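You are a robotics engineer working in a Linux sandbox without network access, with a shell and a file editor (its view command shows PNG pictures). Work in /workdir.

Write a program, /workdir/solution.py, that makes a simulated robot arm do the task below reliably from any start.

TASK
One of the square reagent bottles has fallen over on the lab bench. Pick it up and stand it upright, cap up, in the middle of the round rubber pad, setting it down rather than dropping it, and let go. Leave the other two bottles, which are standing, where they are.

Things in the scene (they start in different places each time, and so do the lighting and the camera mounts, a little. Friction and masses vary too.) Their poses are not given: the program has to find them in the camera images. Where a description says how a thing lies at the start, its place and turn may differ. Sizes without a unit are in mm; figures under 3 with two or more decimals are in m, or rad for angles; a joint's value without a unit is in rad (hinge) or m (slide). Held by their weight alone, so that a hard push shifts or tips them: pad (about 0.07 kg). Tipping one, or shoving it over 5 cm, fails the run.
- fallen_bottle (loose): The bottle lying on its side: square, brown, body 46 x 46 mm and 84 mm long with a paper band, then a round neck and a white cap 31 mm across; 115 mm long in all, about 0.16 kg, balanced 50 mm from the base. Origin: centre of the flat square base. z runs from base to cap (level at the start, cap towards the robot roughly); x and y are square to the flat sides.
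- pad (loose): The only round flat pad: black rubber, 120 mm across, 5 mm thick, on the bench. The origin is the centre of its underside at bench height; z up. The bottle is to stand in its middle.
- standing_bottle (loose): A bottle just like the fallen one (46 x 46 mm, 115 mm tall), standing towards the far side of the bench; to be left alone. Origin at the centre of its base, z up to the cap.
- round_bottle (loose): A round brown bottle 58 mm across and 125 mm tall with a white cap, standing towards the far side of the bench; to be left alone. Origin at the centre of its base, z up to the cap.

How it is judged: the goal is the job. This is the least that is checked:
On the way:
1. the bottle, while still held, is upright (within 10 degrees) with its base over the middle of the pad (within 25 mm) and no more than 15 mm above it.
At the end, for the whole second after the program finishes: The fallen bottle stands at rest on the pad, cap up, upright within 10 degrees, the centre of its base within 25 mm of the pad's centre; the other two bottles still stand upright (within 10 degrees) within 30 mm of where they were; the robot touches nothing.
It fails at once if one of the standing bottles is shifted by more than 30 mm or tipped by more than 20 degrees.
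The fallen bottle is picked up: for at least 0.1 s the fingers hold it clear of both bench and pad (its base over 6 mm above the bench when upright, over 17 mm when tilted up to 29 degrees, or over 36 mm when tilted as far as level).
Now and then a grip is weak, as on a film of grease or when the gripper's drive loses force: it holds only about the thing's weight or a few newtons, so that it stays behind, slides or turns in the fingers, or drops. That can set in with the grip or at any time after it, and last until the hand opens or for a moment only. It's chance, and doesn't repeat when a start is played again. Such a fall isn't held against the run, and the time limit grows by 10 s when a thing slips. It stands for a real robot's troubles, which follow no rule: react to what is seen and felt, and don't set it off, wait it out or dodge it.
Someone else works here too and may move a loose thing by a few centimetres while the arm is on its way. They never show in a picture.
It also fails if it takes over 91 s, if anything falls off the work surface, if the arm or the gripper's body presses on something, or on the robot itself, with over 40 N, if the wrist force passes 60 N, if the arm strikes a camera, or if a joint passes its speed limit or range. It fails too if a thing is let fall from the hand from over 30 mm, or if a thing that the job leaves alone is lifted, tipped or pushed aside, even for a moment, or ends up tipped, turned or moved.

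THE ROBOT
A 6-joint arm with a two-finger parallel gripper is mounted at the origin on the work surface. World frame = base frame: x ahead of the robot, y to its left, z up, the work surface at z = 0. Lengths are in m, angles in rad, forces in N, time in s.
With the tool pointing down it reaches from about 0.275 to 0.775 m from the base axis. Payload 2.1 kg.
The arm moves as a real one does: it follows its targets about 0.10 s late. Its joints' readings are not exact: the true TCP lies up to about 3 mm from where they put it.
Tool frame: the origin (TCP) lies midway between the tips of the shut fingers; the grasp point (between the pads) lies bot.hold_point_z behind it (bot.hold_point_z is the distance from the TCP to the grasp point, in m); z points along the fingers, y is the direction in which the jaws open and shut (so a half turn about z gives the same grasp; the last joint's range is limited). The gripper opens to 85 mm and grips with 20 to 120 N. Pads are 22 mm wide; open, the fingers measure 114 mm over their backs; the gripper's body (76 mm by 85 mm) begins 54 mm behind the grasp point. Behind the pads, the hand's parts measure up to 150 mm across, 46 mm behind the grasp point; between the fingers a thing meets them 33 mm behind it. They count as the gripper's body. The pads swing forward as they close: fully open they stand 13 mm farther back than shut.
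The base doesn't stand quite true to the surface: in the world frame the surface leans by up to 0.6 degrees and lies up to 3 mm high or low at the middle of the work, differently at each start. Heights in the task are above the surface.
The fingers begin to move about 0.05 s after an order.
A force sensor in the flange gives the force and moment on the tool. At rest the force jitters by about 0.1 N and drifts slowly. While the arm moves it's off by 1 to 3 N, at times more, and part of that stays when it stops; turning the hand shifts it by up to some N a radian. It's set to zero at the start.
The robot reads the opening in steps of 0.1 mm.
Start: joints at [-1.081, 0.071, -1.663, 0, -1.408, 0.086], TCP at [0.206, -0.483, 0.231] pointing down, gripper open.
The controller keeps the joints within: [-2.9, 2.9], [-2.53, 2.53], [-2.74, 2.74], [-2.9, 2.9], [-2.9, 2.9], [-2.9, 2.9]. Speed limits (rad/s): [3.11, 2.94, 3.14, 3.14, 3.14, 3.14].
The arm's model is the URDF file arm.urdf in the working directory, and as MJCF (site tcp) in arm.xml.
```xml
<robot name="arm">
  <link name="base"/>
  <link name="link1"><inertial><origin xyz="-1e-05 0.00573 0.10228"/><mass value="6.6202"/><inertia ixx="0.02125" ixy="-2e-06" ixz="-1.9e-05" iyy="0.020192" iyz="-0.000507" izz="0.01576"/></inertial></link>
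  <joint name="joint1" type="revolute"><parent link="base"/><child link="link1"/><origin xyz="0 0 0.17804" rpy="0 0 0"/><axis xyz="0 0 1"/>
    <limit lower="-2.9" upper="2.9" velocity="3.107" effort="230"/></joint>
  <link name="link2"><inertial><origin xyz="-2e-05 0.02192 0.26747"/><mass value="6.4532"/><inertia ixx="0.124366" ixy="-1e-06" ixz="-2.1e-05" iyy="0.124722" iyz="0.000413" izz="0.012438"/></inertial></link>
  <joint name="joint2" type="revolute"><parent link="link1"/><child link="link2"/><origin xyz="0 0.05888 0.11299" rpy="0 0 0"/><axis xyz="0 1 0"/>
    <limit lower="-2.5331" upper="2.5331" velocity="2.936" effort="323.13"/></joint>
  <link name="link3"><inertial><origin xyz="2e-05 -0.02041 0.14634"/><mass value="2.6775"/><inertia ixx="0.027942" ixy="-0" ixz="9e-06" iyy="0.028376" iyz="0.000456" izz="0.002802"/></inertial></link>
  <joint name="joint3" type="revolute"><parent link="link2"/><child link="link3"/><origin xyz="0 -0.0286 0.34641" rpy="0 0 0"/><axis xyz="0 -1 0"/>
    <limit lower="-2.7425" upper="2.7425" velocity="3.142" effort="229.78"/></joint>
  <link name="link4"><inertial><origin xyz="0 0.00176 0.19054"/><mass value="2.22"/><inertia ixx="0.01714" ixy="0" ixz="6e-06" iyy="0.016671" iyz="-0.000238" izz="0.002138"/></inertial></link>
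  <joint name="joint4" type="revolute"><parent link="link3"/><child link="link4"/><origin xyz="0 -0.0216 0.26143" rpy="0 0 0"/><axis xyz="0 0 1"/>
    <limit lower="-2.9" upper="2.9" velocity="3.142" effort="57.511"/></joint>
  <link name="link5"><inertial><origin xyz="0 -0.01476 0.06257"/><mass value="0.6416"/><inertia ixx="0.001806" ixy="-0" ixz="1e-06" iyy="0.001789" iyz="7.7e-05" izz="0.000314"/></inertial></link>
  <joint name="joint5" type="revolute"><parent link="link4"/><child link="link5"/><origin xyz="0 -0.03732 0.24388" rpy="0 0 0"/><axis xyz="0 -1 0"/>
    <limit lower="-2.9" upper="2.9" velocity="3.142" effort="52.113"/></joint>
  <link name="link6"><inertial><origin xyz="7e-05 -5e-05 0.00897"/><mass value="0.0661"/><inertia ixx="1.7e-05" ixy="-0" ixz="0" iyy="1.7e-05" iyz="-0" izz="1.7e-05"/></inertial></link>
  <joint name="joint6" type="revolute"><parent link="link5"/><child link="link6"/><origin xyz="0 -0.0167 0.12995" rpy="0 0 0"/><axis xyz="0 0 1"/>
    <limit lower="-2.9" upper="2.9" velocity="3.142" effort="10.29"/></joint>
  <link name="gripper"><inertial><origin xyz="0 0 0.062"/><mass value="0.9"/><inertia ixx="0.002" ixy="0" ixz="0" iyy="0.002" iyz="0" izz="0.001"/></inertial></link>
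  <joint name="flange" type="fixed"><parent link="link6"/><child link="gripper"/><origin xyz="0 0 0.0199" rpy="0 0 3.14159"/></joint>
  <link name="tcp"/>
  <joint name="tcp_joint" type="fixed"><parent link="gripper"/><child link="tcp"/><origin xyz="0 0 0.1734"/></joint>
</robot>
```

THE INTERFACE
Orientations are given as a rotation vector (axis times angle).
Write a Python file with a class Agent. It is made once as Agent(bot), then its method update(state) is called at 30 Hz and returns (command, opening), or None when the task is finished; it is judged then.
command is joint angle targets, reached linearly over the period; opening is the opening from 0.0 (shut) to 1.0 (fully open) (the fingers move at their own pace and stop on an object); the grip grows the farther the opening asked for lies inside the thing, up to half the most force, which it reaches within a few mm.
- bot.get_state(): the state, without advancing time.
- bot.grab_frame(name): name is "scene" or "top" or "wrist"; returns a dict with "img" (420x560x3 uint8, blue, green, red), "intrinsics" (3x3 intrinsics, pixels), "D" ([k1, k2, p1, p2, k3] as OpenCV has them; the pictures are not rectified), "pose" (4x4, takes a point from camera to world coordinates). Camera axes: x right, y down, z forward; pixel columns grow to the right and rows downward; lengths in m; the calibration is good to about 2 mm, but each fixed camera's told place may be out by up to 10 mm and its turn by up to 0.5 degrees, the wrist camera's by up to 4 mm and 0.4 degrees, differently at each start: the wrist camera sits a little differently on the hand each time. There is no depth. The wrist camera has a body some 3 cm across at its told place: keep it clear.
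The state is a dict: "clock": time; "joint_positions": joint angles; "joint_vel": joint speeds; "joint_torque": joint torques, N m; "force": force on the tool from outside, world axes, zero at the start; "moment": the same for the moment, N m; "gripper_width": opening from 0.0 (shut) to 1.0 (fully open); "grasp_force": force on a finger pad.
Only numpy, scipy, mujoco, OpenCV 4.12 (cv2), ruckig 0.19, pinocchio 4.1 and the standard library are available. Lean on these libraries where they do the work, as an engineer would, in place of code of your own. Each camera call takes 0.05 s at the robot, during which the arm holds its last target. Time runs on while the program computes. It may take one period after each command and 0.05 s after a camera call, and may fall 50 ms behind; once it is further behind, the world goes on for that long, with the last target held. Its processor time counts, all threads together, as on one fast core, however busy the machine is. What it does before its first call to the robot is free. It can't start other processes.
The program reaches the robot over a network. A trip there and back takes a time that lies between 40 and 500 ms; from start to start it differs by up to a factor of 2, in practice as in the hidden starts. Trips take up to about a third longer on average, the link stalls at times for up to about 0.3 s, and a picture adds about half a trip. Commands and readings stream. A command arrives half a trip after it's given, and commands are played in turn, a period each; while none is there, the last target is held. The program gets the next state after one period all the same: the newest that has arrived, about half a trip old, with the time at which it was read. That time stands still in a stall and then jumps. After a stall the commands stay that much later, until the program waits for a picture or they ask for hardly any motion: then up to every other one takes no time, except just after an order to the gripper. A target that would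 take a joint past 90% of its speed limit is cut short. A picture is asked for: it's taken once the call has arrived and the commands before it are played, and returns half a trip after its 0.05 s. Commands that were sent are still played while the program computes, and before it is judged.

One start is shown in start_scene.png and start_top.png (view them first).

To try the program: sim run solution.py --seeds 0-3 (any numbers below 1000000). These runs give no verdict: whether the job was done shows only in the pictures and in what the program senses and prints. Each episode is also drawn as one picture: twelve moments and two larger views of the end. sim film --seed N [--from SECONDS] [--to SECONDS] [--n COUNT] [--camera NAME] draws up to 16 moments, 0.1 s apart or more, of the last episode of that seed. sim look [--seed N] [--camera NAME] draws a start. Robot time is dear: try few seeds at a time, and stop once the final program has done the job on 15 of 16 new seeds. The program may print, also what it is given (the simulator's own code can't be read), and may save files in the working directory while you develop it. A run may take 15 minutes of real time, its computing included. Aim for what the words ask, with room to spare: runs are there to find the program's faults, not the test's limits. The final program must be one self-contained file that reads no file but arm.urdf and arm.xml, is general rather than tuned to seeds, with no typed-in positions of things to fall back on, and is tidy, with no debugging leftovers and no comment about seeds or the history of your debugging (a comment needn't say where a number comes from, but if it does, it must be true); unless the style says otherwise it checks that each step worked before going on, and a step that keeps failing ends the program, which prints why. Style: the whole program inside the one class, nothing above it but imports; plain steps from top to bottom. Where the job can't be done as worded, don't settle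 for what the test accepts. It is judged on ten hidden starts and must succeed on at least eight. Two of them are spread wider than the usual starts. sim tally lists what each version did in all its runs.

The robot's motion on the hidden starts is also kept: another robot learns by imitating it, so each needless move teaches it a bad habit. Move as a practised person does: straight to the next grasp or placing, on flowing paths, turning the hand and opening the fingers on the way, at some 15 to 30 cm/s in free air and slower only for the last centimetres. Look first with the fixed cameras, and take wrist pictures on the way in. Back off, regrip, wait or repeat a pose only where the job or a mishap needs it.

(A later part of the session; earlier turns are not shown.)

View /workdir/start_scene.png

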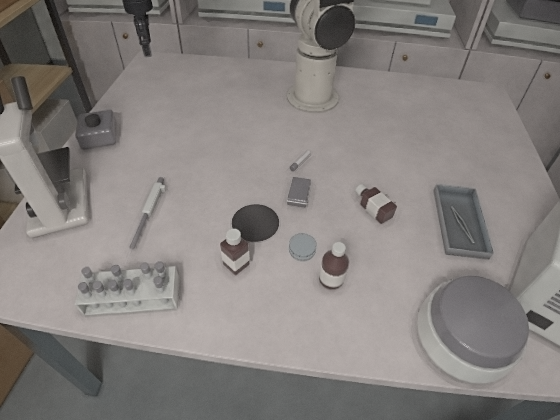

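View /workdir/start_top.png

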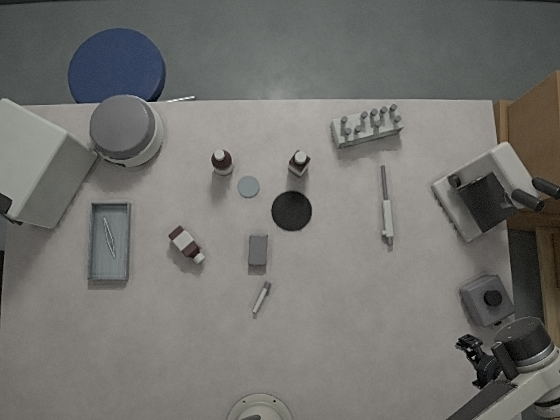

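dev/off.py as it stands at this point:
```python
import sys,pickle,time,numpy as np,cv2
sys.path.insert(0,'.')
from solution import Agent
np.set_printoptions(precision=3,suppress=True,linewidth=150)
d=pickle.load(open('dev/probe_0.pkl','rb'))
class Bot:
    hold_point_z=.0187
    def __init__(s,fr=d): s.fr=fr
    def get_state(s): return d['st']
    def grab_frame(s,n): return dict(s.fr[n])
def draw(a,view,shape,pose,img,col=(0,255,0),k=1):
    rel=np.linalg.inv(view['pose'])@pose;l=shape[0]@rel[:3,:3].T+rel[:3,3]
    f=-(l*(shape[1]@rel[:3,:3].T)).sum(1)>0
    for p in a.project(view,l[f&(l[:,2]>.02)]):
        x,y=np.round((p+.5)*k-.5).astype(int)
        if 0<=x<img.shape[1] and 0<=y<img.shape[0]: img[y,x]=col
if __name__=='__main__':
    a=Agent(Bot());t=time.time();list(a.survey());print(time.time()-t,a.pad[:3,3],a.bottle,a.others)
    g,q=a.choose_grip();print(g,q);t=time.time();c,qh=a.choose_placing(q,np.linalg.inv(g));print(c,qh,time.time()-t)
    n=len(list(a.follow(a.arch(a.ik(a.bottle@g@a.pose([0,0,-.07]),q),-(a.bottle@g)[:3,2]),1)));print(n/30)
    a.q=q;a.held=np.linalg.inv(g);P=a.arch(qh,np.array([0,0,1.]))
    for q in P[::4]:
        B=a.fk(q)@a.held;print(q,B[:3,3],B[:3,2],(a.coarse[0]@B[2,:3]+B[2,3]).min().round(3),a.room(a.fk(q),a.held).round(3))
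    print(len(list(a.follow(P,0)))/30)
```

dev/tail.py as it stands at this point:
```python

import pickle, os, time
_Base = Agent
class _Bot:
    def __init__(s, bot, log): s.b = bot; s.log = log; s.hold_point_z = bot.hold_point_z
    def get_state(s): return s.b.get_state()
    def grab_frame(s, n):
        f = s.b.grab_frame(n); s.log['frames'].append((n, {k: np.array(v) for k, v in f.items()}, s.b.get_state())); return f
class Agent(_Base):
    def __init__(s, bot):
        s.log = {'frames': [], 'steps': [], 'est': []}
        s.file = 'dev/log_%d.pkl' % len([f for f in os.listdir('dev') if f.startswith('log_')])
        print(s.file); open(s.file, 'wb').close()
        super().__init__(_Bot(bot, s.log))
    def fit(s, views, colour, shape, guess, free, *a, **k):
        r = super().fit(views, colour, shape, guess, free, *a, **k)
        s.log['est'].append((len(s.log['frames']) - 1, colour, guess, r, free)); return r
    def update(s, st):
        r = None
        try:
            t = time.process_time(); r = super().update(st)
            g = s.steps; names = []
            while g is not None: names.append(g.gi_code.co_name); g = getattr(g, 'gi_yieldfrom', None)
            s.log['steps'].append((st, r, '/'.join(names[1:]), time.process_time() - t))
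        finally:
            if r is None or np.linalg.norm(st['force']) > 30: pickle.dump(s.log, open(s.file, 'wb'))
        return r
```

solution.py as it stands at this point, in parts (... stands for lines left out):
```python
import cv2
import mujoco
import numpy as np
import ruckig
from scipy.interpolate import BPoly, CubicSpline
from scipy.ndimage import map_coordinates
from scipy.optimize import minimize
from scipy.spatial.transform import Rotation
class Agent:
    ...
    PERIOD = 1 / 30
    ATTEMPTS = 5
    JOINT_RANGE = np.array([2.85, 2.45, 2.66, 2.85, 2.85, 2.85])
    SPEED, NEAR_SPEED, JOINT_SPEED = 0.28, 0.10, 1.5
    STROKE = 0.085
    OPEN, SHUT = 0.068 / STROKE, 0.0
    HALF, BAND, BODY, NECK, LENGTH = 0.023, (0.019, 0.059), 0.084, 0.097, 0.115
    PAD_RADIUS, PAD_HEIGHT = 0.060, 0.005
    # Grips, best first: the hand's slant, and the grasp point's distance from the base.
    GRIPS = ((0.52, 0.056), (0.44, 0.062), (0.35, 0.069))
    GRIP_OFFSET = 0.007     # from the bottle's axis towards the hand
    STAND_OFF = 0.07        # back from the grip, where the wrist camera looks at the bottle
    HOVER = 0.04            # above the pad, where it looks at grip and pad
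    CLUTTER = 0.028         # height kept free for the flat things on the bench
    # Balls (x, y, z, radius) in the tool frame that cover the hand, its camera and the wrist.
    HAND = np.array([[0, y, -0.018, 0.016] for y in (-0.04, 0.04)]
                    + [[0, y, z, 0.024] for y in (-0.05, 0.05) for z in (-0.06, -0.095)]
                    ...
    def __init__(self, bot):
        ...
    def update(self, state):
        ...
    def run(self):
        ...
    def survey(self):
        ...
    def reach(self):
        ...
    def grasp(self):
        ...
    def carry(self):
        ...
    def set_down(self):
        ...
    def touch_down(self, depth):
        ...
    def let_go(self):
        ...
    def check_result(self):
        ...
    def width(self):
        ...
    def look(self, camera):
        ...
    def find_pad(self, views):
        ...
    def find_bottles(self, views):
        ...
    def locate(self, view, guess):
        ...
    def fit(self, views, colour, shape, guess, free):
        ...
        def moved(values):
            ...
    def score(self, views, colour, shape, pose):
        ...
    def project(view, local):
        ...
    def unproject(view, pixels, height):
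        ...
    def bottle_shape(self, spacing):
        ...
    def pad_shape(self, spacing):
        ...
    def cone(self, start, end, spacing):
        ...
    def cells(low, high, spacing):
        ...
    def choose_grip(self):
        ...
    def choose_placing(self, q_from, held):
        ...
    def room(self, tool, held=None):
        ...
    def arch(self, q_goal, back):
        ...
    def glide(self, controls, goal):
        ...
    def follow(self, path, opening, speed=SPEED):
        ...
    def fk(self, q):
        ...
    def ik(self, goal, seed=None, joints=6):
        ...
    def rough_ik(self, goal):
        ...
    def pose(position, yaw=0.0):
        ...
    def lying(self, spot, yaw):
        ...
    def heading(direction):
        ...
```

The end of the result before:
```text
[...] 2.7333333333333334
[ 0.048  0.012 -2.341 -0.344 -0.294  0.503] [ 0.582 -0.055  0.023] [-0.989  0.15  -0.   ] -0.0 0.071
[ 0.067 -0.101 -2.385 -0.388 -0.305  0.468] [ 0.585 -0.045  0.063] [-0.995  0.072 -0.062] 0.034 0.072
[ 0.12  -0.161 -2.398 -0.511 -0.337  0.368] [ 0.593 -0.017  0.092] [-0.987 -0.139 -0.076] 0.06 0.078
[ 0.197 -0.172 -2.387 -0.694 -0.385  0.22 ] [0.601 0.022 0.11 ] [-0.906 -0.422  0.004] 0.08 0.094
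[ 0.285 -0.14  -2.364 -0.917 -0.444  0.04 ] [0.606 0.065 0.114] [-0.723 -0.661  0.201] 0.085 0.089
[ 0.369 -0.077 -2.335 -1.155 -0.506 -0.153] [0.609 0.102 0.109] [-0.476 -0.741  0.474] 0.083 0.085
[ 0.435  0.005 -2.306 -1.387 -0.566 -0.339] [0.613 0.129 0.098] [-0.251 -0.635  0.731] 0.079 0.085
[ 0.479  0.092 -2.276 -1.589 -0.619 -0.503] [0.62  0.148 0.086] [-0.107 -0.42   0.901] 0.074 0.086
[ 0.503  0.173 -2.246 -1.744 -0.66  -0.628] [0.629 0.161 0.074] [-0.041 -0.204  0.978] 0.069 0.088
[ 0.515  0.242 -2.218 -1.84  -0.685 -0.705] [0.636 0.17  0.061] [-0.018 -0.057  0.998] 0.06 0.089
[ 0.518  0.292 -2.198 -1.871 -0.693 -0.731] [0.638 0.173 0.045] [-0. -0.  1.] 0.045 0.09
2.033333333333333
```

```bash
cd /workdir; cat > dev/show.py <<'E'
import sys;sys.path.insert(0,'dev')
from off import *
a=Agent(Bot())
def show(ids,names=('wrist',)):
    ims=[]
    for i in ids:
        L=pickle.load(open(f'dev/log_{i}.pkl','rb'))
        for k,(n,f,st) in enumerate(L['frames']):
            if n not in names: continue
            im=np.clip(255*(f['img']/255.)**.7,0,255).astype(np.uint8);last={}
            for e in L['est']:
                if e[0]==k: last[e[1]]=e
            for c,e in last.items():
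                draw(a,f,a.fine if c=='brown' else a.disc,e[3][0],im,(0,255,0) if c=='brown' else (0,200,255))
                print(i,k,c,e[4],'match %.3f'%e[3][1],'d',(e[3][0][:3,3]-e[2][:3,3])*1000,'rot',np.degrees(cv2.Rodrigues(e[2][:3,:3].T@e[3][0][:3,:3])[0][:,0]),'pos',e[3][0][:3,3])
            cv2.putText(im,f"{i}:{k} {st['clock']:.1f}",(5,20),0,.6,(255,255,0),2);ims.append(im)
    while len(ims)%3: ims.append(ims[0]*0)
    cv2.imwrite('dev/m.png',np.vstack([np.hstack(ims[r:r+3]) for r in range(0,len(ims),3)]))
if __name__=='__main__': show(sys.argv[1:])
E
cat > dev/trace.py <<'E'
import sys;sys.path.insert(0,'dev')
from off import *
a=Agent(Bot());L=pickle.load(open(f'dev/log_{sys.argv[1]}.pkl','rb'));k=int(sys.argv[2]);t0,t1=[float(x) for x in sys.argv[3:5]]
for st,r,n,c in L['steps'][::k]:
    if r and t0<st['clock']<t1: print('%.2f %-22s'%(st['clock'],n[:22]),'cmd',(a.fk(r[0])[:3,3]*1000).round(1),'%.2f'%r[1],'is',(a.fk(st['joint_positions'])[:3,3]*1000).round(1),'F',st['force'].round(1),'M',st['moment'].round(2),'w %.1f g %.0f'%(st['gripper_width']*85,st['grasp_force']))
print('cpu',[(round(s[0]['clock'],1),round(s[3],2)) for s in L['steps'] if s[3]>.03])
E
cat solution.py dev/tail.py > dev/logged.py; sim run dev/logged.py --seeds 2; python3 dev/show.py 0; python3 dev/trace.py 0 3 0 99
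```

View /workdir/dev/m.png

```text
seed 2: stopped at 6.39 s: the arm or the gripper's body pressed on something with over 40 N (gripper body on fallen_bottle_c0) (6.39 s, 0.07 s of it while the program computed)
  peaks (forces smoothed over 0.04 s; joint_speed as a share of its limit): {'wrist_N': 7.29, 'joint_speed': 0.33}; upsets: ['fallen_bottle was moved 19 mm at 3.4 s']
  printed:
    dev/log_0.pkl
seed 2 drawn, picture: /workdir/pics/film_2_2.png
1 run
Traceback (most recent call last):
  File "/workdir/dev/show.py", line 19, in <module>
    if __name__=='__main__': show(sys.argv[1:])
                             ~~~~^^^^^^^^^^^^^^
  File "/workdir/dev/show.py", line 7, in show
    L=pickle.load(open(f'dev/log_{i}.pkl','rb'))
EOFError: Ran out of input
Traceback (most recent call last):
  File "/workdir/dev/trace.py", line 3, in <module>
    a=Agent(Bot());L=pickle.load(open(f'dev/log_{sys.argv[1]}.pkl','rb'));k=int(sys.argv[2]);t0,t1=[float(x) for x in sys.argv[3:5]]
                     ~~~~~~~~~~~^^^^^^^^^^^^^^^^^^^^^^^^^^^^^^^^^^^^^^^^^
EOFError: Ran out of input
```

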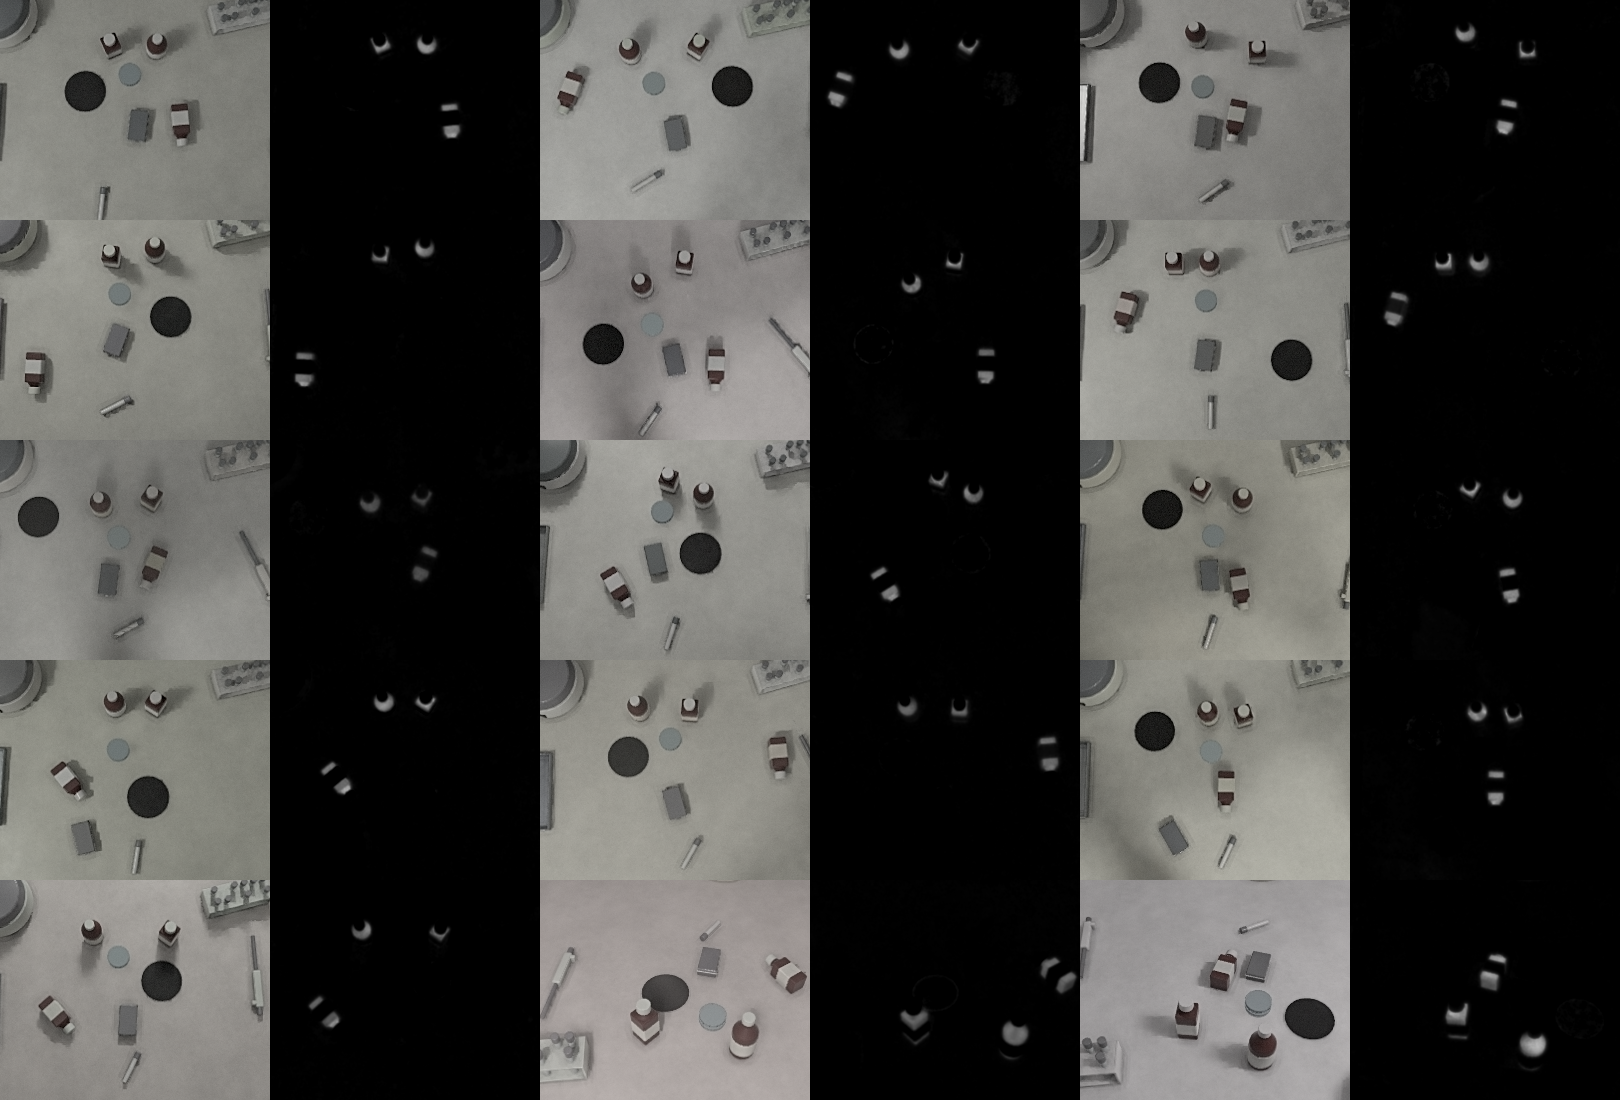

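```bash
cd /workdir; sim film --seed 2 --from 4.4 --to 6.4 --n 6 --camera wrist; sim film --seed 2 --from 5.4 --to 6.4 --n 4 --camera scene
```

View /workdir/pics/film_2_2.png

```text
picture: /workdir/pics/part_0_2.png
picture: /workdir/pics/part_1_2.png
```

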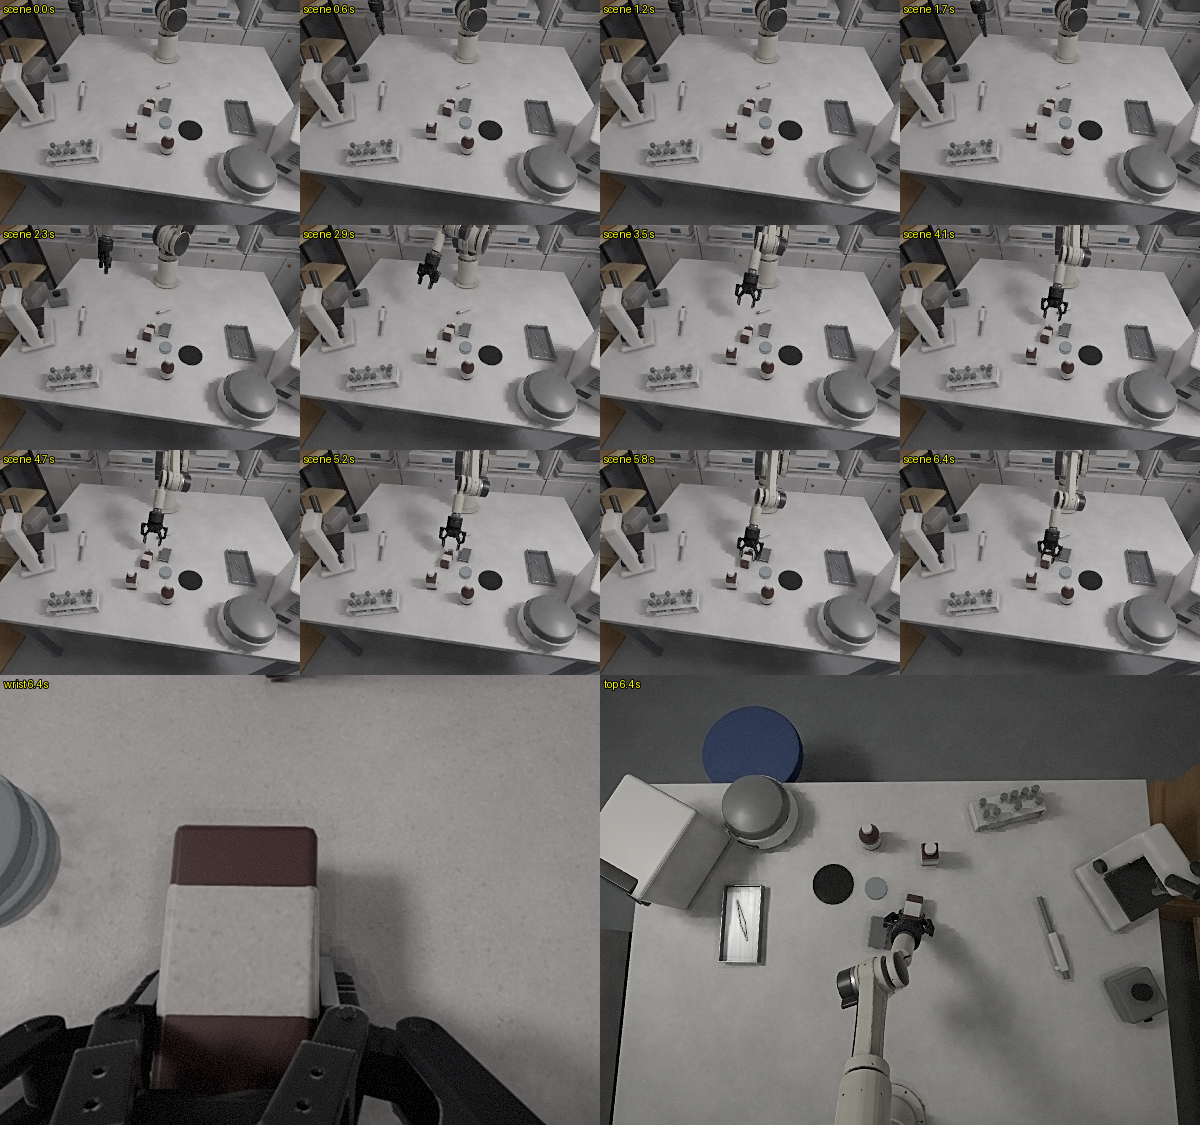

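View /workdir/pics/part_0_2.png

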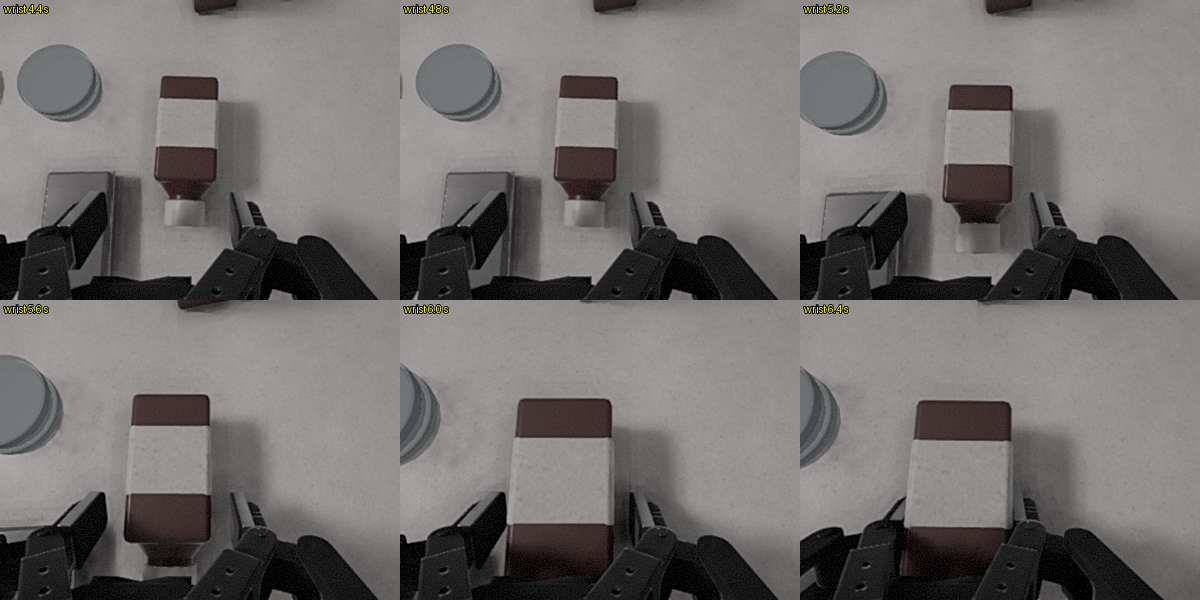

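```bash
cd /workdir; cat > dev/tail.py <<'E'

import pickle, os, time
_Base = Agent
class _Bot:
    def __init__(s, bot, o): s.b = bot; s.o = o; s.hold_point_z = bot.hold_point_z; s.n = -1
    def get_state(s): return s.b.get_state()
    def grab_frame(s, n):
        f = s.b.grab_frame(n); s.n += 1; s.o.put('frames', (n, {k: np.array(v) for k, v in f.items()}, s.b.get_state())); return f
class Agent(_Base):
    def __init__(s, bot):
        name = 'dev/log_%d.pkl' % len([f for f in os.listdir('dev') if f.startswith('log_')])
        while os.path.exists(name): name = name[:-4] + '0.pkl'
        print(name); s.file = open(name, 'wb')
        super().__init__(_Bot(bot, s))
    def put(s, k, v): pickle.dump((k, v), s.file); s.file.flush()
    def fit(s, views, colour, shape, guess, free, *a, **k):
        r = super().fit(views, colour, shape, guess, free, *a, **k)
        s.put('est', (s.bot.n, colour, guess, r, free)); return r
    def update(s, st):
        t = time.process_time(); r = super().update(st)
        g = s.steps; names = []
        while g is not None and hasattr(g, 'gi_code'): names.append(g.gi_code.co_name); g = g.gi_yieldfrom
        s.put('steps', (st, r, '/'.join(names[1:]), time.process_time() - t))
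        return r
E
cat >> dev/off.py <<'E'
def load(i):
    L={'frames':[],'steps':[],'est':[]};f=open(f'dev/log_{i}.pkl','rb')
    while 1:
        try:k,v=pickle.load(f)
        except EOFError:return L
        L[k].append(v)
E
sed -i "s|pickle.load(open(f'dev/log_{i}.pkl','rb'))|load(i)|" dev/show.py; sed -i "s|pickle.load(open(f'dev/log_{sys.argv\[1\]}.pkl','rb'))|load(sys.argv[1])|" dev/trace.py
sed -i 's/GRIPS = .*/GRIPS = ((0.52, 0.063), (0.44, 0.065), (0.35, 0.069))/; s/GRIP_OFFSET = 0.007/GRIP_OFFSET = 0.014/' solution.py
cat solution.py dev/tail.py > dev/logged.py; sim run dev/logged.py --seeds 2; python3 dev/show.py 1; python3 dev/trace.py 1 3 0 99
```

View /workdir/dev/m.png

```text
seed 2: ran (14.97 s, 0.07 s of it while the program computed)
  peaks (forces smoothed over 0.04 s; joint_speed as a share of its limit): {'wrist_N': 19.36, 'joint_speed': 0.39}; upsets: ['fallen_bottle was moved 19 mm at 3.4 s']
  printed:
    dev/log_1.pkl
    0.9126852877618066 [0.00644926 0.00210558 0.00498578]
seed 2 drawn, picture: /workdir/pics/film_3_2.png
1 run
1 2 brown xyza match 0.973 d [  4.645  -0.136 -12.018] rot [-0.075  0.     0.   ] pos [ 0.601 -0.067  0.011]
1 3 brown xyzb match 0.909 d [-6.244 -3.683 -1.435] rot [ -0.    -10.932   0.   ] pos [0.632 0.169 0.044]
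1 3 black xyz match 0.998 d [ 0.738 -3.688  2.824] rot [0. 0. 0.] pos [0.639 0.169 0.003]
1 4 brown xyzc match 0.913 d [ 6.467  2.105 -0.827] rot [-0.    -0.    -0.091] pos [0.646 0.171 0.008]
1.06 reach/follow           cmd [ 206.8 -481.5  230.7] 0.80 is [ 206.2 -482.6  230.9] F [-0.1 -0.1 -0.1] M [ 0.01 -0.01  0.  ] w 85.0 g 0
1.11 reach/follow           cmd [ 209.5 -476.8  229.8] 0.80 is [ 206.2 -482.6  230.9] F [ 0.1 -0.  -0.1] M [-0.01 -0.    0.  ] w 85.0 g 0
1.27 reach/follow           cmd [ 215.2 -466.7  227.9] 0.80 is [ 206.2 -482.6  230.9] F [0. 0. 0.] M [-0.   -0.    0.01] w 85.0 g 0
1.36 reach/follow           cmd [ 224.1 -450.9  224.8] 0.80 is [ 206.2 -482.6  230.9] F [-0.2 -0.3 -0. ] M [ 0.01  0.   -0.  ] w 85.0 g 0
1.47 reach/follow           cmd [ 235.7 -430.5  220.8] 0.80 is [ 206.2 -482.4  230.7] F [ 0.3 -0.3 -0. ] M [-0.01 -0.    0.02] w 72.9 g 0
1.54 reach/follow           cmd [ 248.5 -408.2  216.2] 0.80 is [ 206.7 -481.4  230. ] F [-0.2 -0.7 -0.4] M [-0.02  0.01  0.01] w 68.1 g 0
1.65 reach/follow           cmd [ 261.5 -385.7  211.4] 0.80 is [ 209.5 -476.1  228.3] F [-0.5 -1.1  0.1] M [-0.03  0.03  0.01] w 68.0 g 0
1.75 reach/follow           cmd [ 274.6 -363.2  206.5] 0.80 is [ 215.5 -465.5  226.3] F [-0.3 -2.5 -0.5] M [-0.02  0.01  0.02] w 68.0 g 0
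1.86 reach/follow           cmd [ 287.7 -340.8  201.5] 0.80 is [ 225.6 -447.9  223. ] F [ 0.2 -1.2 -0.5] M [ 0.    0.03 -0.  ] w 68.0 g 0
1.93 reach/follow           cmd [ 300.9 -318.4  196.3] 0.80 is [ 233.3 -434.3  220.5] F [-2.1 -1.2  0.3] M [ 0.04  0.02 -0.01] w 68.0 g 0
2.05 reach/follow           cmd [ 314.2 -296.   190.9] 0.80 is [ 249.5 -406.3  215.6] F [ 0.5 -1.3  0.4] M [ 0.09  0.03 -0.  ] w 68.0 g 0
2.17 reach/follow           cmd [ 327.6 -273.6  185.3] 0.80 is [ 264.8 -379.9  210.4] F [-0.6  0.4  0.4] M [0.12 0.05 0.01] w 68.0 g 0
2.26 reach/follow           cmd [ 341.3 -251.1  179.5] 0.80 is [ 276.8 -359.4  205.9] F [ 0.1 -0.2  0.4] M [0.14 0.08 0.01] w 68.0 g 0
2.37 reach/follow           cmd [ 355.1 -228.5  173.4] 0.80 is [ 291.  -335.1  200.4] F [-0.9  1.3  0.6] M [ 0.15  0.12 -0.  ] w 68.0 g 0
2.47 reach/follow           cmd [ 369.2 -205.8  167. ] 0.80 is [ 304.2 -312.7  195.2] F [-0.3 -0.3 -0.3] M [0.17 0.14 0.  ] w 68.0 g 0
2.57 reach/follow           cmd [ 383.5 -183.1  160.2] 0.80 is [ 317.5 -290.3  189.8] F [-0.3  0.   1.5] M [ 0.18  0.18 -0.  ] w 68.0 g 0
2.67 reach/follow           cmd [ 398.  -160.6  153. ] 0.80 is [ 331.  -267.9  184.2] F [-1.9  0.8 -0.7] M [0.19 0.21 0.  ] w 68.0 g 0
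2.77 reach/follow           cmd [ 412.6 -138.3  145.3] 0.80 is [ 344.7 -245.4  178.5] F [-0.5  2.3 -1.5] M [0.18 0.24 0.  ] w 68.0 g 0
2.84 reach/follow           cmd [ 427.4 -116.6  137.1] 0.80 is [ 355.2 -228.5  174. ] F [-0.4  0.5 -1.3] M [0.19 0.28 0.  ] w 68.0 g 0
2.97 reach/follow           cmd [442.3 -95.6 128.1] 0.80 is [ 373.  -200.1  166.3] F [-0.1 -0.3  1.7] M [ 0.19  0.33 -0.01] w 68.0 g 0
3.03 reach/follow           cmd [457.2 -75.8 118.1] 0.80 is [ 382.6 -185.   162.1] F [0.  0.5 1.6] M [0.16 0.35 0.  ] w 68.0 g 0
3.14 reach/follow           cmd [471.4 -58.9 107.3] 0.80 is [ 398.5 -160.5  155. ] F [-0.5 -0.3  0.8] M [ 0.15  0.37 -0.01] w 68.0 g 0
3.25 reach/follow           cmd [482.8 -47.7  96.7] 0.80 is [ 414.2 -136.3  146.6] F [-1.6  0.4  0.7] M [ 0.11  0.38 -0.01] w 68.0 g 0
3.37 reach/follow           cmd [490.1 -42.9  88.1] 0.80 is [ 430.9 -111.   135.9] F [-1.  -0.2  1.1] M [ 0.09  0.38 -0.  ] w 68.0 g 0
3.45 reach/follow           cmd [493.5 -42.1  83.1] 0.80 is [443.1 -93.6 128.1] F [-0.9  2.5  1.1] M [ 0.06  0.37 -0.02] w 68.0 g 0
3.56 reach/follow           cmd [494.4 -42.1  81.6] 0.80 is [459.  -72.5 116.8] F [0.7 2.4 0.3] M [ 0.07  0.36 -0.  ] w 68.0 g 0
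3.67 grasp/follow           cmd [494.5 -42.1  81.5] 0.80 is [473.3 -55.3 104.4] F [-0.5 -0.5  1.5] M [0.07 0.34 0.01] w 68.0 g 0
4.33 grasp/follow           cmd [494.8 -42.2  81.2] 0.80 is [494.6 -42.   82.4] F [-0.1  1.1  0.5] M [ 0.04  0.32 -0.01] w 68.0 g 0
4.42 grasp/follow           cmd [496.2 -42.8  79.8] 0.80 is [494.7 -42.   82.4] F [0.2 1.1 1.2] M [ 0.03  0.33 -0.01] w 68.0 g 0
4.53 grasp/follow           cmd [499.4 -44.   76.9] 0.80 is [494.6 -42.1  82.1] F [-0.5  1.6  1.3] M [ 0.02  0.33 -0.02] w 68.0 g 0
4.64 grasp/follow           cmd [504.2 -45.8  72.2] 0.80 is [494.5 -42.1  81.7] F [-0.   1.4  1.4] M [ 0.02  0.33 -0.01] w 68.0 g 0
4.72 grasp/follow           cmd [510.4 -48.   66.1] 0.80 is [494.6 -42.1  81.6] F [0.2 1.2 1.3] M [ 0.03  0.34 -0.02] w 68.0 g 0
4.82 grasp/follow           cmd [516.8 -50.2  58.9] 0.80 is [495.5 -42.4  81.1] F [0.2 1.9 0.8] M [ 0.04  0.34 -0.01] w 68.0 g 0
4.90 grasp/follow           cmd [522.7 -52.   51.1] 0.80 is [497.4 -43.   79.8] F [-0.8  1.   0.5] M [ 0.04  0.33 -0.01] w 68.0 g 0
5.03 grasp/follow           cmd [528.1 -53.3  42.8] 0.80 is [502.5 -45.   74.7] F [-1.6  1.4 -0.5] M [ 0.05  0.33 -0.01] w 68.0 g 0
5.13 grasp/follow           cmd [533.2 -54.3  34.2] 0.80 is [508.  -47.1  68.8] F [-1.1  0.4  0.5] M [ 0.03  0.33 -0.01] w 68.0 g 0
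5.23 grasp/follow           cmd [538.1 -55.3  25.8] 0.80 is [513.3 -49.3  61.7] F [-0.4  1.4 -0.2] M [ 0.04  0.32 -0.02] w 68.0 g 0
5.33 grasp/follow           cmd [542.2 -56.   18.5] 0.80 is [518.2 -50.9  56.2] F [-0.2  1.3  0.6] M [ 0.04  0.32 -0.  ] w 68.0 g 0
5.42 grasp/follow           cmd [545.2 -56.6  13.2] 0.80 is [523.7 -52.3  49.4] F [-1.5  2.3  0.9] M [ 0.03  0.31 -0.01] w 68.0 g 0
5.53 grasp/follow           cmd [546.9 -56.9  10.1] 0.80 is [528.9 -53.7  40.1] F [-2.2  1.4  0.2] M [ 0.04  0.32 -0.02] w 68.0 g 0
5.62 grasp/follow           cmd [547.6 -57.    8.9] 0.80 is [533.8 -54.7  32. ] F [-0.6  1.2  1.2] M [ 0.03  0.32 -0.01] w 68.0 g 0
5.69 grasp/follow           cmd [547.7 -57.1   8.8] 0.80 is [537.  -55.3  26.5] F [0.1 1.5 0.3] M [ 0.05  0.32 -0.01] w 68.0 g 0
5.79 grasp                  cmd [547.7 -57.1   8.8] 0.00 is [540.9 -56.1  18.6] F [-0.3  1.9 -0.1] M [ 0.04  0.32 -0.02] w 68.0 g 0
5.92 grasp                  cmd [547.7 -57.1   8.8] 0.00 is [544.8 -56.8  11.5] F [-1.4  0.4  0.8] M [ 0.03  0.32 -0.02] w 68.0 g 0
6.03 grasp                  cmd [547.7 -57.1   8.8] 0.00 is [546.7 -57.1   9.1] F [-0.7  1.7  0.7] M [ 0.05  0.32 -0.01] w 68.0 g 0
6.13 grasp                  cmd [547.7 -57.1   8.8] 0.00 is [547.6 -57.1   8.9] F [-0.5  1.3  0.5] M [ 0.04  0.32 -0.02] w 68.0 g 0
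6.22 grasp                  cmd [547.7 -57.1   8.8] 0.00 is [547.8 -57.    9. ] F [-0.1  1.   0.4] M [ 0.05  0.32 -0.02] w 64.5 g 0
6.33 grasp                  cmd [547.7 -57.1   8.8] 0.00 is [547.8 -57.    9. ] F [-0.1  1.   0.5] M [ 0.05  0.32 -0.  ] w 48.8 g 0
6.42 carry/follow           cmd [547.7 -57.1   8.8] 0.00 is [548.2 -57.    9.3] F [-0.1  1.3 -1.5] M [ 0.1   0.48 -0.  ] w 45.0 g 61
6.53 carry/follow           cmd [547.7 -57.1  10. ] 0.00 is [548.2 -57.    9.3] F [ 1.1  0.9 -0.1] M [0.08 0.28 0.  ] w 45.0 g 61
6.62 carry/follow           cmd [547.8 -56.9  15.6] 0.00 is [548.2 -57.    9.3] F [-0.2  1.   0.3] M [ 0.09  0.3  -0.03] w 45.0 g 62
6.73 carry/follow           cmd [548.3 -55.6  27.8] 0.00 is [548.2 -57.    9.2] F [-0.2  1.   0.8] M [ 0.1   0.21 -0.01] w 45.3 g 38
6.83 carry/follow           cmd [550.2 -50.9  46.2] 0.00 is [548.2 -57.    9.2] F [-0.5  0.9  1.9] M [ 0.08  0.18 -0.02] w 45.3 g 38
6.88 carry/follow           cmd [554.4 -40.4  67.5] 0.00 is [548.2 -57.    9.2] F [-0.3  1.   1.7] M [ 0.1   0.18 -0.01] w 45.3 g 38
7.03 carry/follow           cmd [560.5 -25.4  85.8] 0.00 is [547.7 -57.   10.7] F [-0.1  1.7 -2.1] M [ 0.09  0.5  -0.01] w 45.3 g 37
7.11 carry/follow           cmd [567.3  -8.6  99.4] 0.00 is [547.1 -57.1  15.9] F [ 0.1  1.4 -1.9] M [ 0.09  0.58 -0.03] w 45.0 g 61
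7.22 carry/follow           cmd [574.3   8.7 109.6] 0.00 is [548.1 -55.3  32.2] F [-0.4  0.6 -2.6] M [ 0.08  0.59 -0.04] w 45.0 g 62
7.33 carry/follow           cmd [581.5  26.5 117.3] 0.00 is [551.4 -48.6  54.6] F [-1.9  1.1 -3.2] M [ 0.06  0.62 -0.06] w 45.0 g 62
7.42 carry/follow           cmd [588.8  44.5 122.9] 0.00 is [556.7 -37.4  74.8] F [-1.9 -2.  -2.4] M [ 0.07  0.58 -0.05] w 45.0 g 62
7.53 carry/follow           cmd [596.2  62.8 126.9] 0.00 is [563.9 -19.7  93.7] F [-0.3  0.8 -1.1] M [ 0.11  0.56 -0.01] w 45.0 g 62
7.63 carry/follow           cmd [603.8  81.5 129.3] 0.00 is [570.1  -2.4 105. ] F [-0.6  1.1 -2.1] M [ 0.12  0.61 -0.02] w 45.0 g 62
7.73 carry/follow           cmd [611.5 100.5 130. ] 0.00 is [577.2  15.4 114.4] F [-2.4  1.6 -3.2] M [ 0.12  0.62 -0.  ] w 45.0 g 62
7.83 carry/follow           cmd [619.3 119.9 128.9] 0.00 is [584.4  33.4 121.1] F [-3.  -1.9 -2.9] M [0.16 0.65 0.  ] w 45.0 g 62
7.93 carry/follow           cmd [627.1 139.2 125.5] 0.00 is [591.7  51.5 125.8] F [-3.6  0.6 -2.8] M [ 0.18  0.65 -0.  ] w 45.0 g 62
8.03 carry/follow           cmd [633.9 156.  119.3] 0.00 is [599.1  70.  129. ] F [-3.1  2.1 -2.5] M [0.18 0.69 0.03] w 45.0 g 62
8.09 carry/follow           cmd [638.5 167.4 110.8] 0.00 is [603.5  81.  130.2] F [-3.   1.6 -0.1] M [0.2  0.69 0.03] w 45.0 g 62
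8.22 carry/follow           cmd [640.3 171.7 102.7] 0.00 is [612.  103.4 129.8] F [-3.8 -0.9 -3.3] M [ 0.22  0.78 -0.  ] w 45.0 g 62
8.31 carry/follow           cmd [640.5 172.2  99.2] 0.00 is [618.6 117.6 130.4] F [-2.9  1.2 -4.1] M [0.2  0.73 0.01] w 45.0 g 62
8.43 carry/follow           cmd [640.5 172.2  98.7] 0.00 is [628.  141.6 125.5] F [-1.6 -0.9 -4.1] M [0.24 0.77 0.08] w 45.0 g 62
9.06 set_down/follow        cmd [640.5 172.2  98.7] 0.00 is [640.6 171.9  99.4] F [-2.2 -0.3 -3.2] M [0.2  0.85 0.05] w 45.0 g 62
9.21 set_down/follow        cmd [640.4 172.3  98.4] 0.00 is [640.7 172.1  99.6] F [-2.3 -0.6 -3.6] M [0.22 0.84 0.04] w 45.0 g 62
9.31 set_down/follow        cmd [640.1 172.6  97.7] 0.00 is [640.7 172.2  99.6] F [-2.2 -0.5 -3.5] M [0.22 0.84 0.05] w 45.0 g 62
9.35 set_down/follow        cmd [639.5 173.1  95.8] 0.00 is [640.7 172.2  99.5] F [-2.1 -0.2 -3.2] M [0.21 0.84 0.04] w 45.0 g 62
9.51 set_down/follow        cmd [638.5 173.9  91.2] 0.00 is [640.6 172.2  99. ] F [-2.6 -0.9 -3.1] M [0.23 0.85 0.05] w 45.0 g 62
9.61 set_down/follow        cmd [637.7 174.6  83.6] 0.00 is [641.  172.5  99.6] F [-2.4 -0.6 -3.1] M [0.22 0.84 0.05] w 45.0 g 62
9.62 set_down/follow        cmd [637.4 174.8  76.4] 0.00 is [641.1 172.5  99.7] F [-2.7 -0.4 -3.1] M [0.21 0.83 0.06] w 45.0 g 62
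9.81 set_down/follow        cmd [637.3 174.9  71.1] 0.00 is [641.1 173.1  99.8] F [-2.4 -0.8 -3.7] M [0.22 0.83 0.05] w 45.0 g 62
9.85 set_down/follow        cmd [637.3 174.9  68.3] 0.00 is [640.9 173.2  99.2] F [-1.9 -0.3 -2.8] M [0.21 0.79 0.06] w 45.0 g 62
9.98 set_down/follow        cmd [637.3 174.9  67.4] 0.00 is [639.3 173.6  94. ] F [-2.5 -0.7 -2.5] M [0.22 0.87 0.01] w 45.0 g 62
10.09 set_down/touch_down    cmd [637.3 174.9  67.3] 0.00 is [638.5 174.3  89. ] F [-1.2 -1.  -2.4] M [0.22 0.89 0.04] w 45.0 g 62
10.20 set_down/touch_down    cmd [637.3 174.9  67.3] 0.00 is [636.5 174.5  76.9] F [-3.1 -1.  -3.9] M [0.25 1.01 0.03] w 45.0 g 62
10.29 set_down/touch_down    cmd [637.3 174.9  67.3] 0.00 is [636.5 174.8  71.5] F [-2.  -1.  -4.1] M [0.24 0.97 0.04] w 45.0 g 62
10.38 set_down/touch_down    cmd [637.3 174.9  67. ] 0.00 is [636.9 175.3  69.4] F [-2.9 -0.6 -3.4] M [0.24 0.95 0.05] w 45.0 g 62
10.51 set_down/touch_down    cmd [637.3 174.9  66.5] 0.00 is [637.3 175.5  68.2] F [-2.5 -0.4 -3.5] M [0.23 0.93 0.04] w 45.0 g 62
10.61 set_down/touch_down    cmd [637.3 174.9  66. ] 0.00 is [637.4 175.3  68.2] F [-2.5 -0.7 -3.5] M [0.22 0.93 0.05] w 45.0 g 62
10.69 set_down/touch_down    cmd [637.3 174.9  65.5] 0.00 is [637.5 175.2  68.2] F [-2.  -0.3 -3.1] M [0.22 0.93 0.05] w 45.0 g 62
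10.81 set_down/touch_down    cmd [637.3 174.9  65. ] 0.00 is [637.4 175.2  67.9] F [-2.2 -0.3 -3.3] M [0.23 0.92 0.04] w 45.0 g 62
10.88 set_down/touch_down    cmd [637.3 174.9  64.5] 0.00 is [637.4 175.1  67.3] F [-2.9 -0.9 -3.6] M [0.23 0.92 0.05] w 45.0 g 62
10.94 set_down/touch_down    cmd [637.3 174.9  64. ] 0.00 is [637.3 175.   66.8] F [-2.3 -0.9 -3.6] M [0.23 0.93 0.05] w 45.0 g 62
11.11 set_down/touch_down    cmd [637.3 174.9  63.5] 0.00 is [637.3 175.   65.7] F [-2.4 -0.4 -2.8] M [0.24 0.93 0.05] w 45.0 g 62
11.17 set_down/touch_down    cmd [637.3 174.9  63. ] 0.00 is [637.2 175.   65.4] F [-2.4 -0.2 -3.1] M [0.23 0.93 0.03] w 45.0 g 62
11.28 set_down/touch_down    cmd [637.3 174.9  62.5] 0.00 is [637.3 175.   65. ] F [-2.4  0.1 -2.4] M [0.25 0.93 0.05] w 45.0 g 62
11.41 set_down/touch_down    cmd [637.3 174.9  62. ] 0.00 is [637.3 174.9  64.4] F [-2.7 -0.5 -1.9] M [0.21 0.83 0.05] w 45.0 g 62
11.48 set_down/touch_down    cmd [637.3 174.9  61.5] 0.00 is [637.4 175.   64.2] F [-4.2 -0.6 -0.1] M [ 0.12  0.68 -0.02] w 45.0 g 62
11.57 let_go                 cmd [637.2 174.9  64.2] 0.80 is [637.5 175.   64.1] F [-6.4 -1.   3. ] M [-0.06  0.44 -0.16] w 45.0 g 62
11.71 let_go                 cmd [637.2 174.9  64.2] 0.80 is [637.6 175.   64. ] F [-10.3  -1.3   8.1] M [-0.29  0.13 -0.38] w 45.0 g 63
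11.81 let_go                 cmd [637.2 174.9  64.2] 0.80 is [637.7 174.9  64. ] F [-12.9  -1.4  11.8] M [-0.43 -0.05 -0.5 ] w 45.0 g 63
11.91 let_go                 cmd [637.2 174.9  64.2] 0.80 is [637.9 175.   63.9] F [-13.6  -1.3  13.7] M [-0.55 -0.28 -0.58] w 45.0 g 63
12.00 let_go                 cmd [637.2 174.9  64.2] 0.80 is [637.8 175.4  63.5] F [-1.7 -0.4 -0.7] M [0.15 0.59 0.07] w 49.7 g 0
12.10 let_go/follow          cmd [636.8 175.1  64.4] 0.80 is [637.9 175.4  64.5] F [-2.1 -0.4 -1.7] M [0.13 0.57 0.05] w 64.1 g 0
12.20 let_go/follow          cmd [633.6 175.9  66.3] 0.80 is [637.7 175.2  64.5] F [-2.3 -0.4 -1.6] M [0.12 0.59 0.04] w 68.0 g 0
12.31 let_go/follow          cmd [625.3 178.2  71.2] 0.80 is [637.4 175.   64.2] F [-1.9 -0.5 -1.8] M [0.13 0.59 0.04] w 68.0 g 0
12.40 let_go/follow          cmd [612.8 181.5  78.6] 0.80 is [637.3 175.   64. ] F [-2.  -0.4 -1.3] M [0.14 0.59 0.03] w 68.0 g 0
12.51 let_go/follow          cmd [598.8 185.2  86.8] 0.80 is [637.2 174.8  64.1] F [-1.8 -0.7 -1.4] M [0.14 0.59 0.04] w 68.0 g 0
12.60 let_go/follow          cmd [586.1 188.6  94.2] 0.80 is [636.2 174.5  64.3] F [-2.3 -1.1 -2.2] M [0.14 0.6  0.05] w 68.0 g 0
12.71 let_go/follow          cmd [577.4 191.   99.3] 0.80 is [631.1 175.4  66.6] F [-1.6 -0.8 -0.8] M [0.16 0.6  0.03] w 68.0 g 0
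12.79 let_go/follow          cmd [573.9 191.9 101.4] 0.80 is [623.8 177.4  71. ] F [-1.4 -0.  -1.3] M [0.14 0.6  0.06] w 68.0 g 0
12.89 let_go/follow          cmd [573.3 192.1 101.8] 0.80 is [611.3 181.2  78.8] F [-2.6  0.8 -2.3] M [0.13 0.58 0.04] w 68.0 g 0
cpu [(0.0, 0.08), (3.7, 0.04), (8.5, 0.04)]
```

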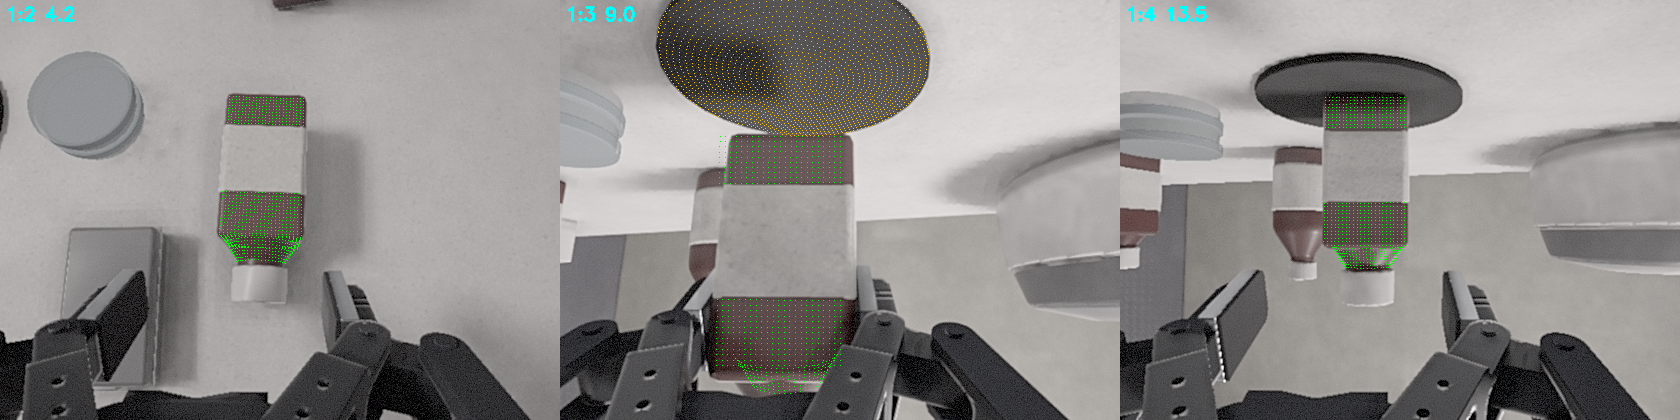

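```bash
cd /workdir; python3 -c "
import sys;sys.path.insert(0,'dev')
from off import *
L=load(1);g=lambda i:np.clip(255*(i/255.)**.7,0,255).astype(np.uint8)
a=cv2.resize(g(L['frames'][2][1]['img'][80:320,190:340]),None,fx=4,fy=4,interpolation=cv2.INTER_CUBIC)
b=cv2.resize(g(L['frames'][3][1]['img'][100:420,110:340]),None,fx=3,fy=3,interpolation=cv2.INTER_CUBIC)
c=cv2.resize(g(L['frames'][4][1]['img'][75:315,145:310]),None,fx=4,fy=4,interpolation=cv2.INTER_CUBIC)
cv2.imwrite('dev/m.png',np.hstack([a,b,c]))
print(L['frames'][2][1]['img'][110,220:232],L['frames'][2][1]['img'][120:130,265])
"
```

View /workdir/dev/m.png

```text
[[130 130 135]
 [131 132 136]
 [136 137 141]
 [144 145 150]
 [138 139 145]
 [111 111 119]
 [ 71  71  82]
 [ 56  57  70]
 [ 61  61  76]
 [ 61  62  78]
 [ 53  54  71]
 [ 53  54  71]] [[ 47  48  65]
 [ 47  48  66]
 [ 47  48  65]
 [ 33  34  50]
 [ 32  34  47]
 [ 73  75  85]
 [126 128 136]
 [147 150 155]
 [147 150 154]
 [144 147 150]]
```

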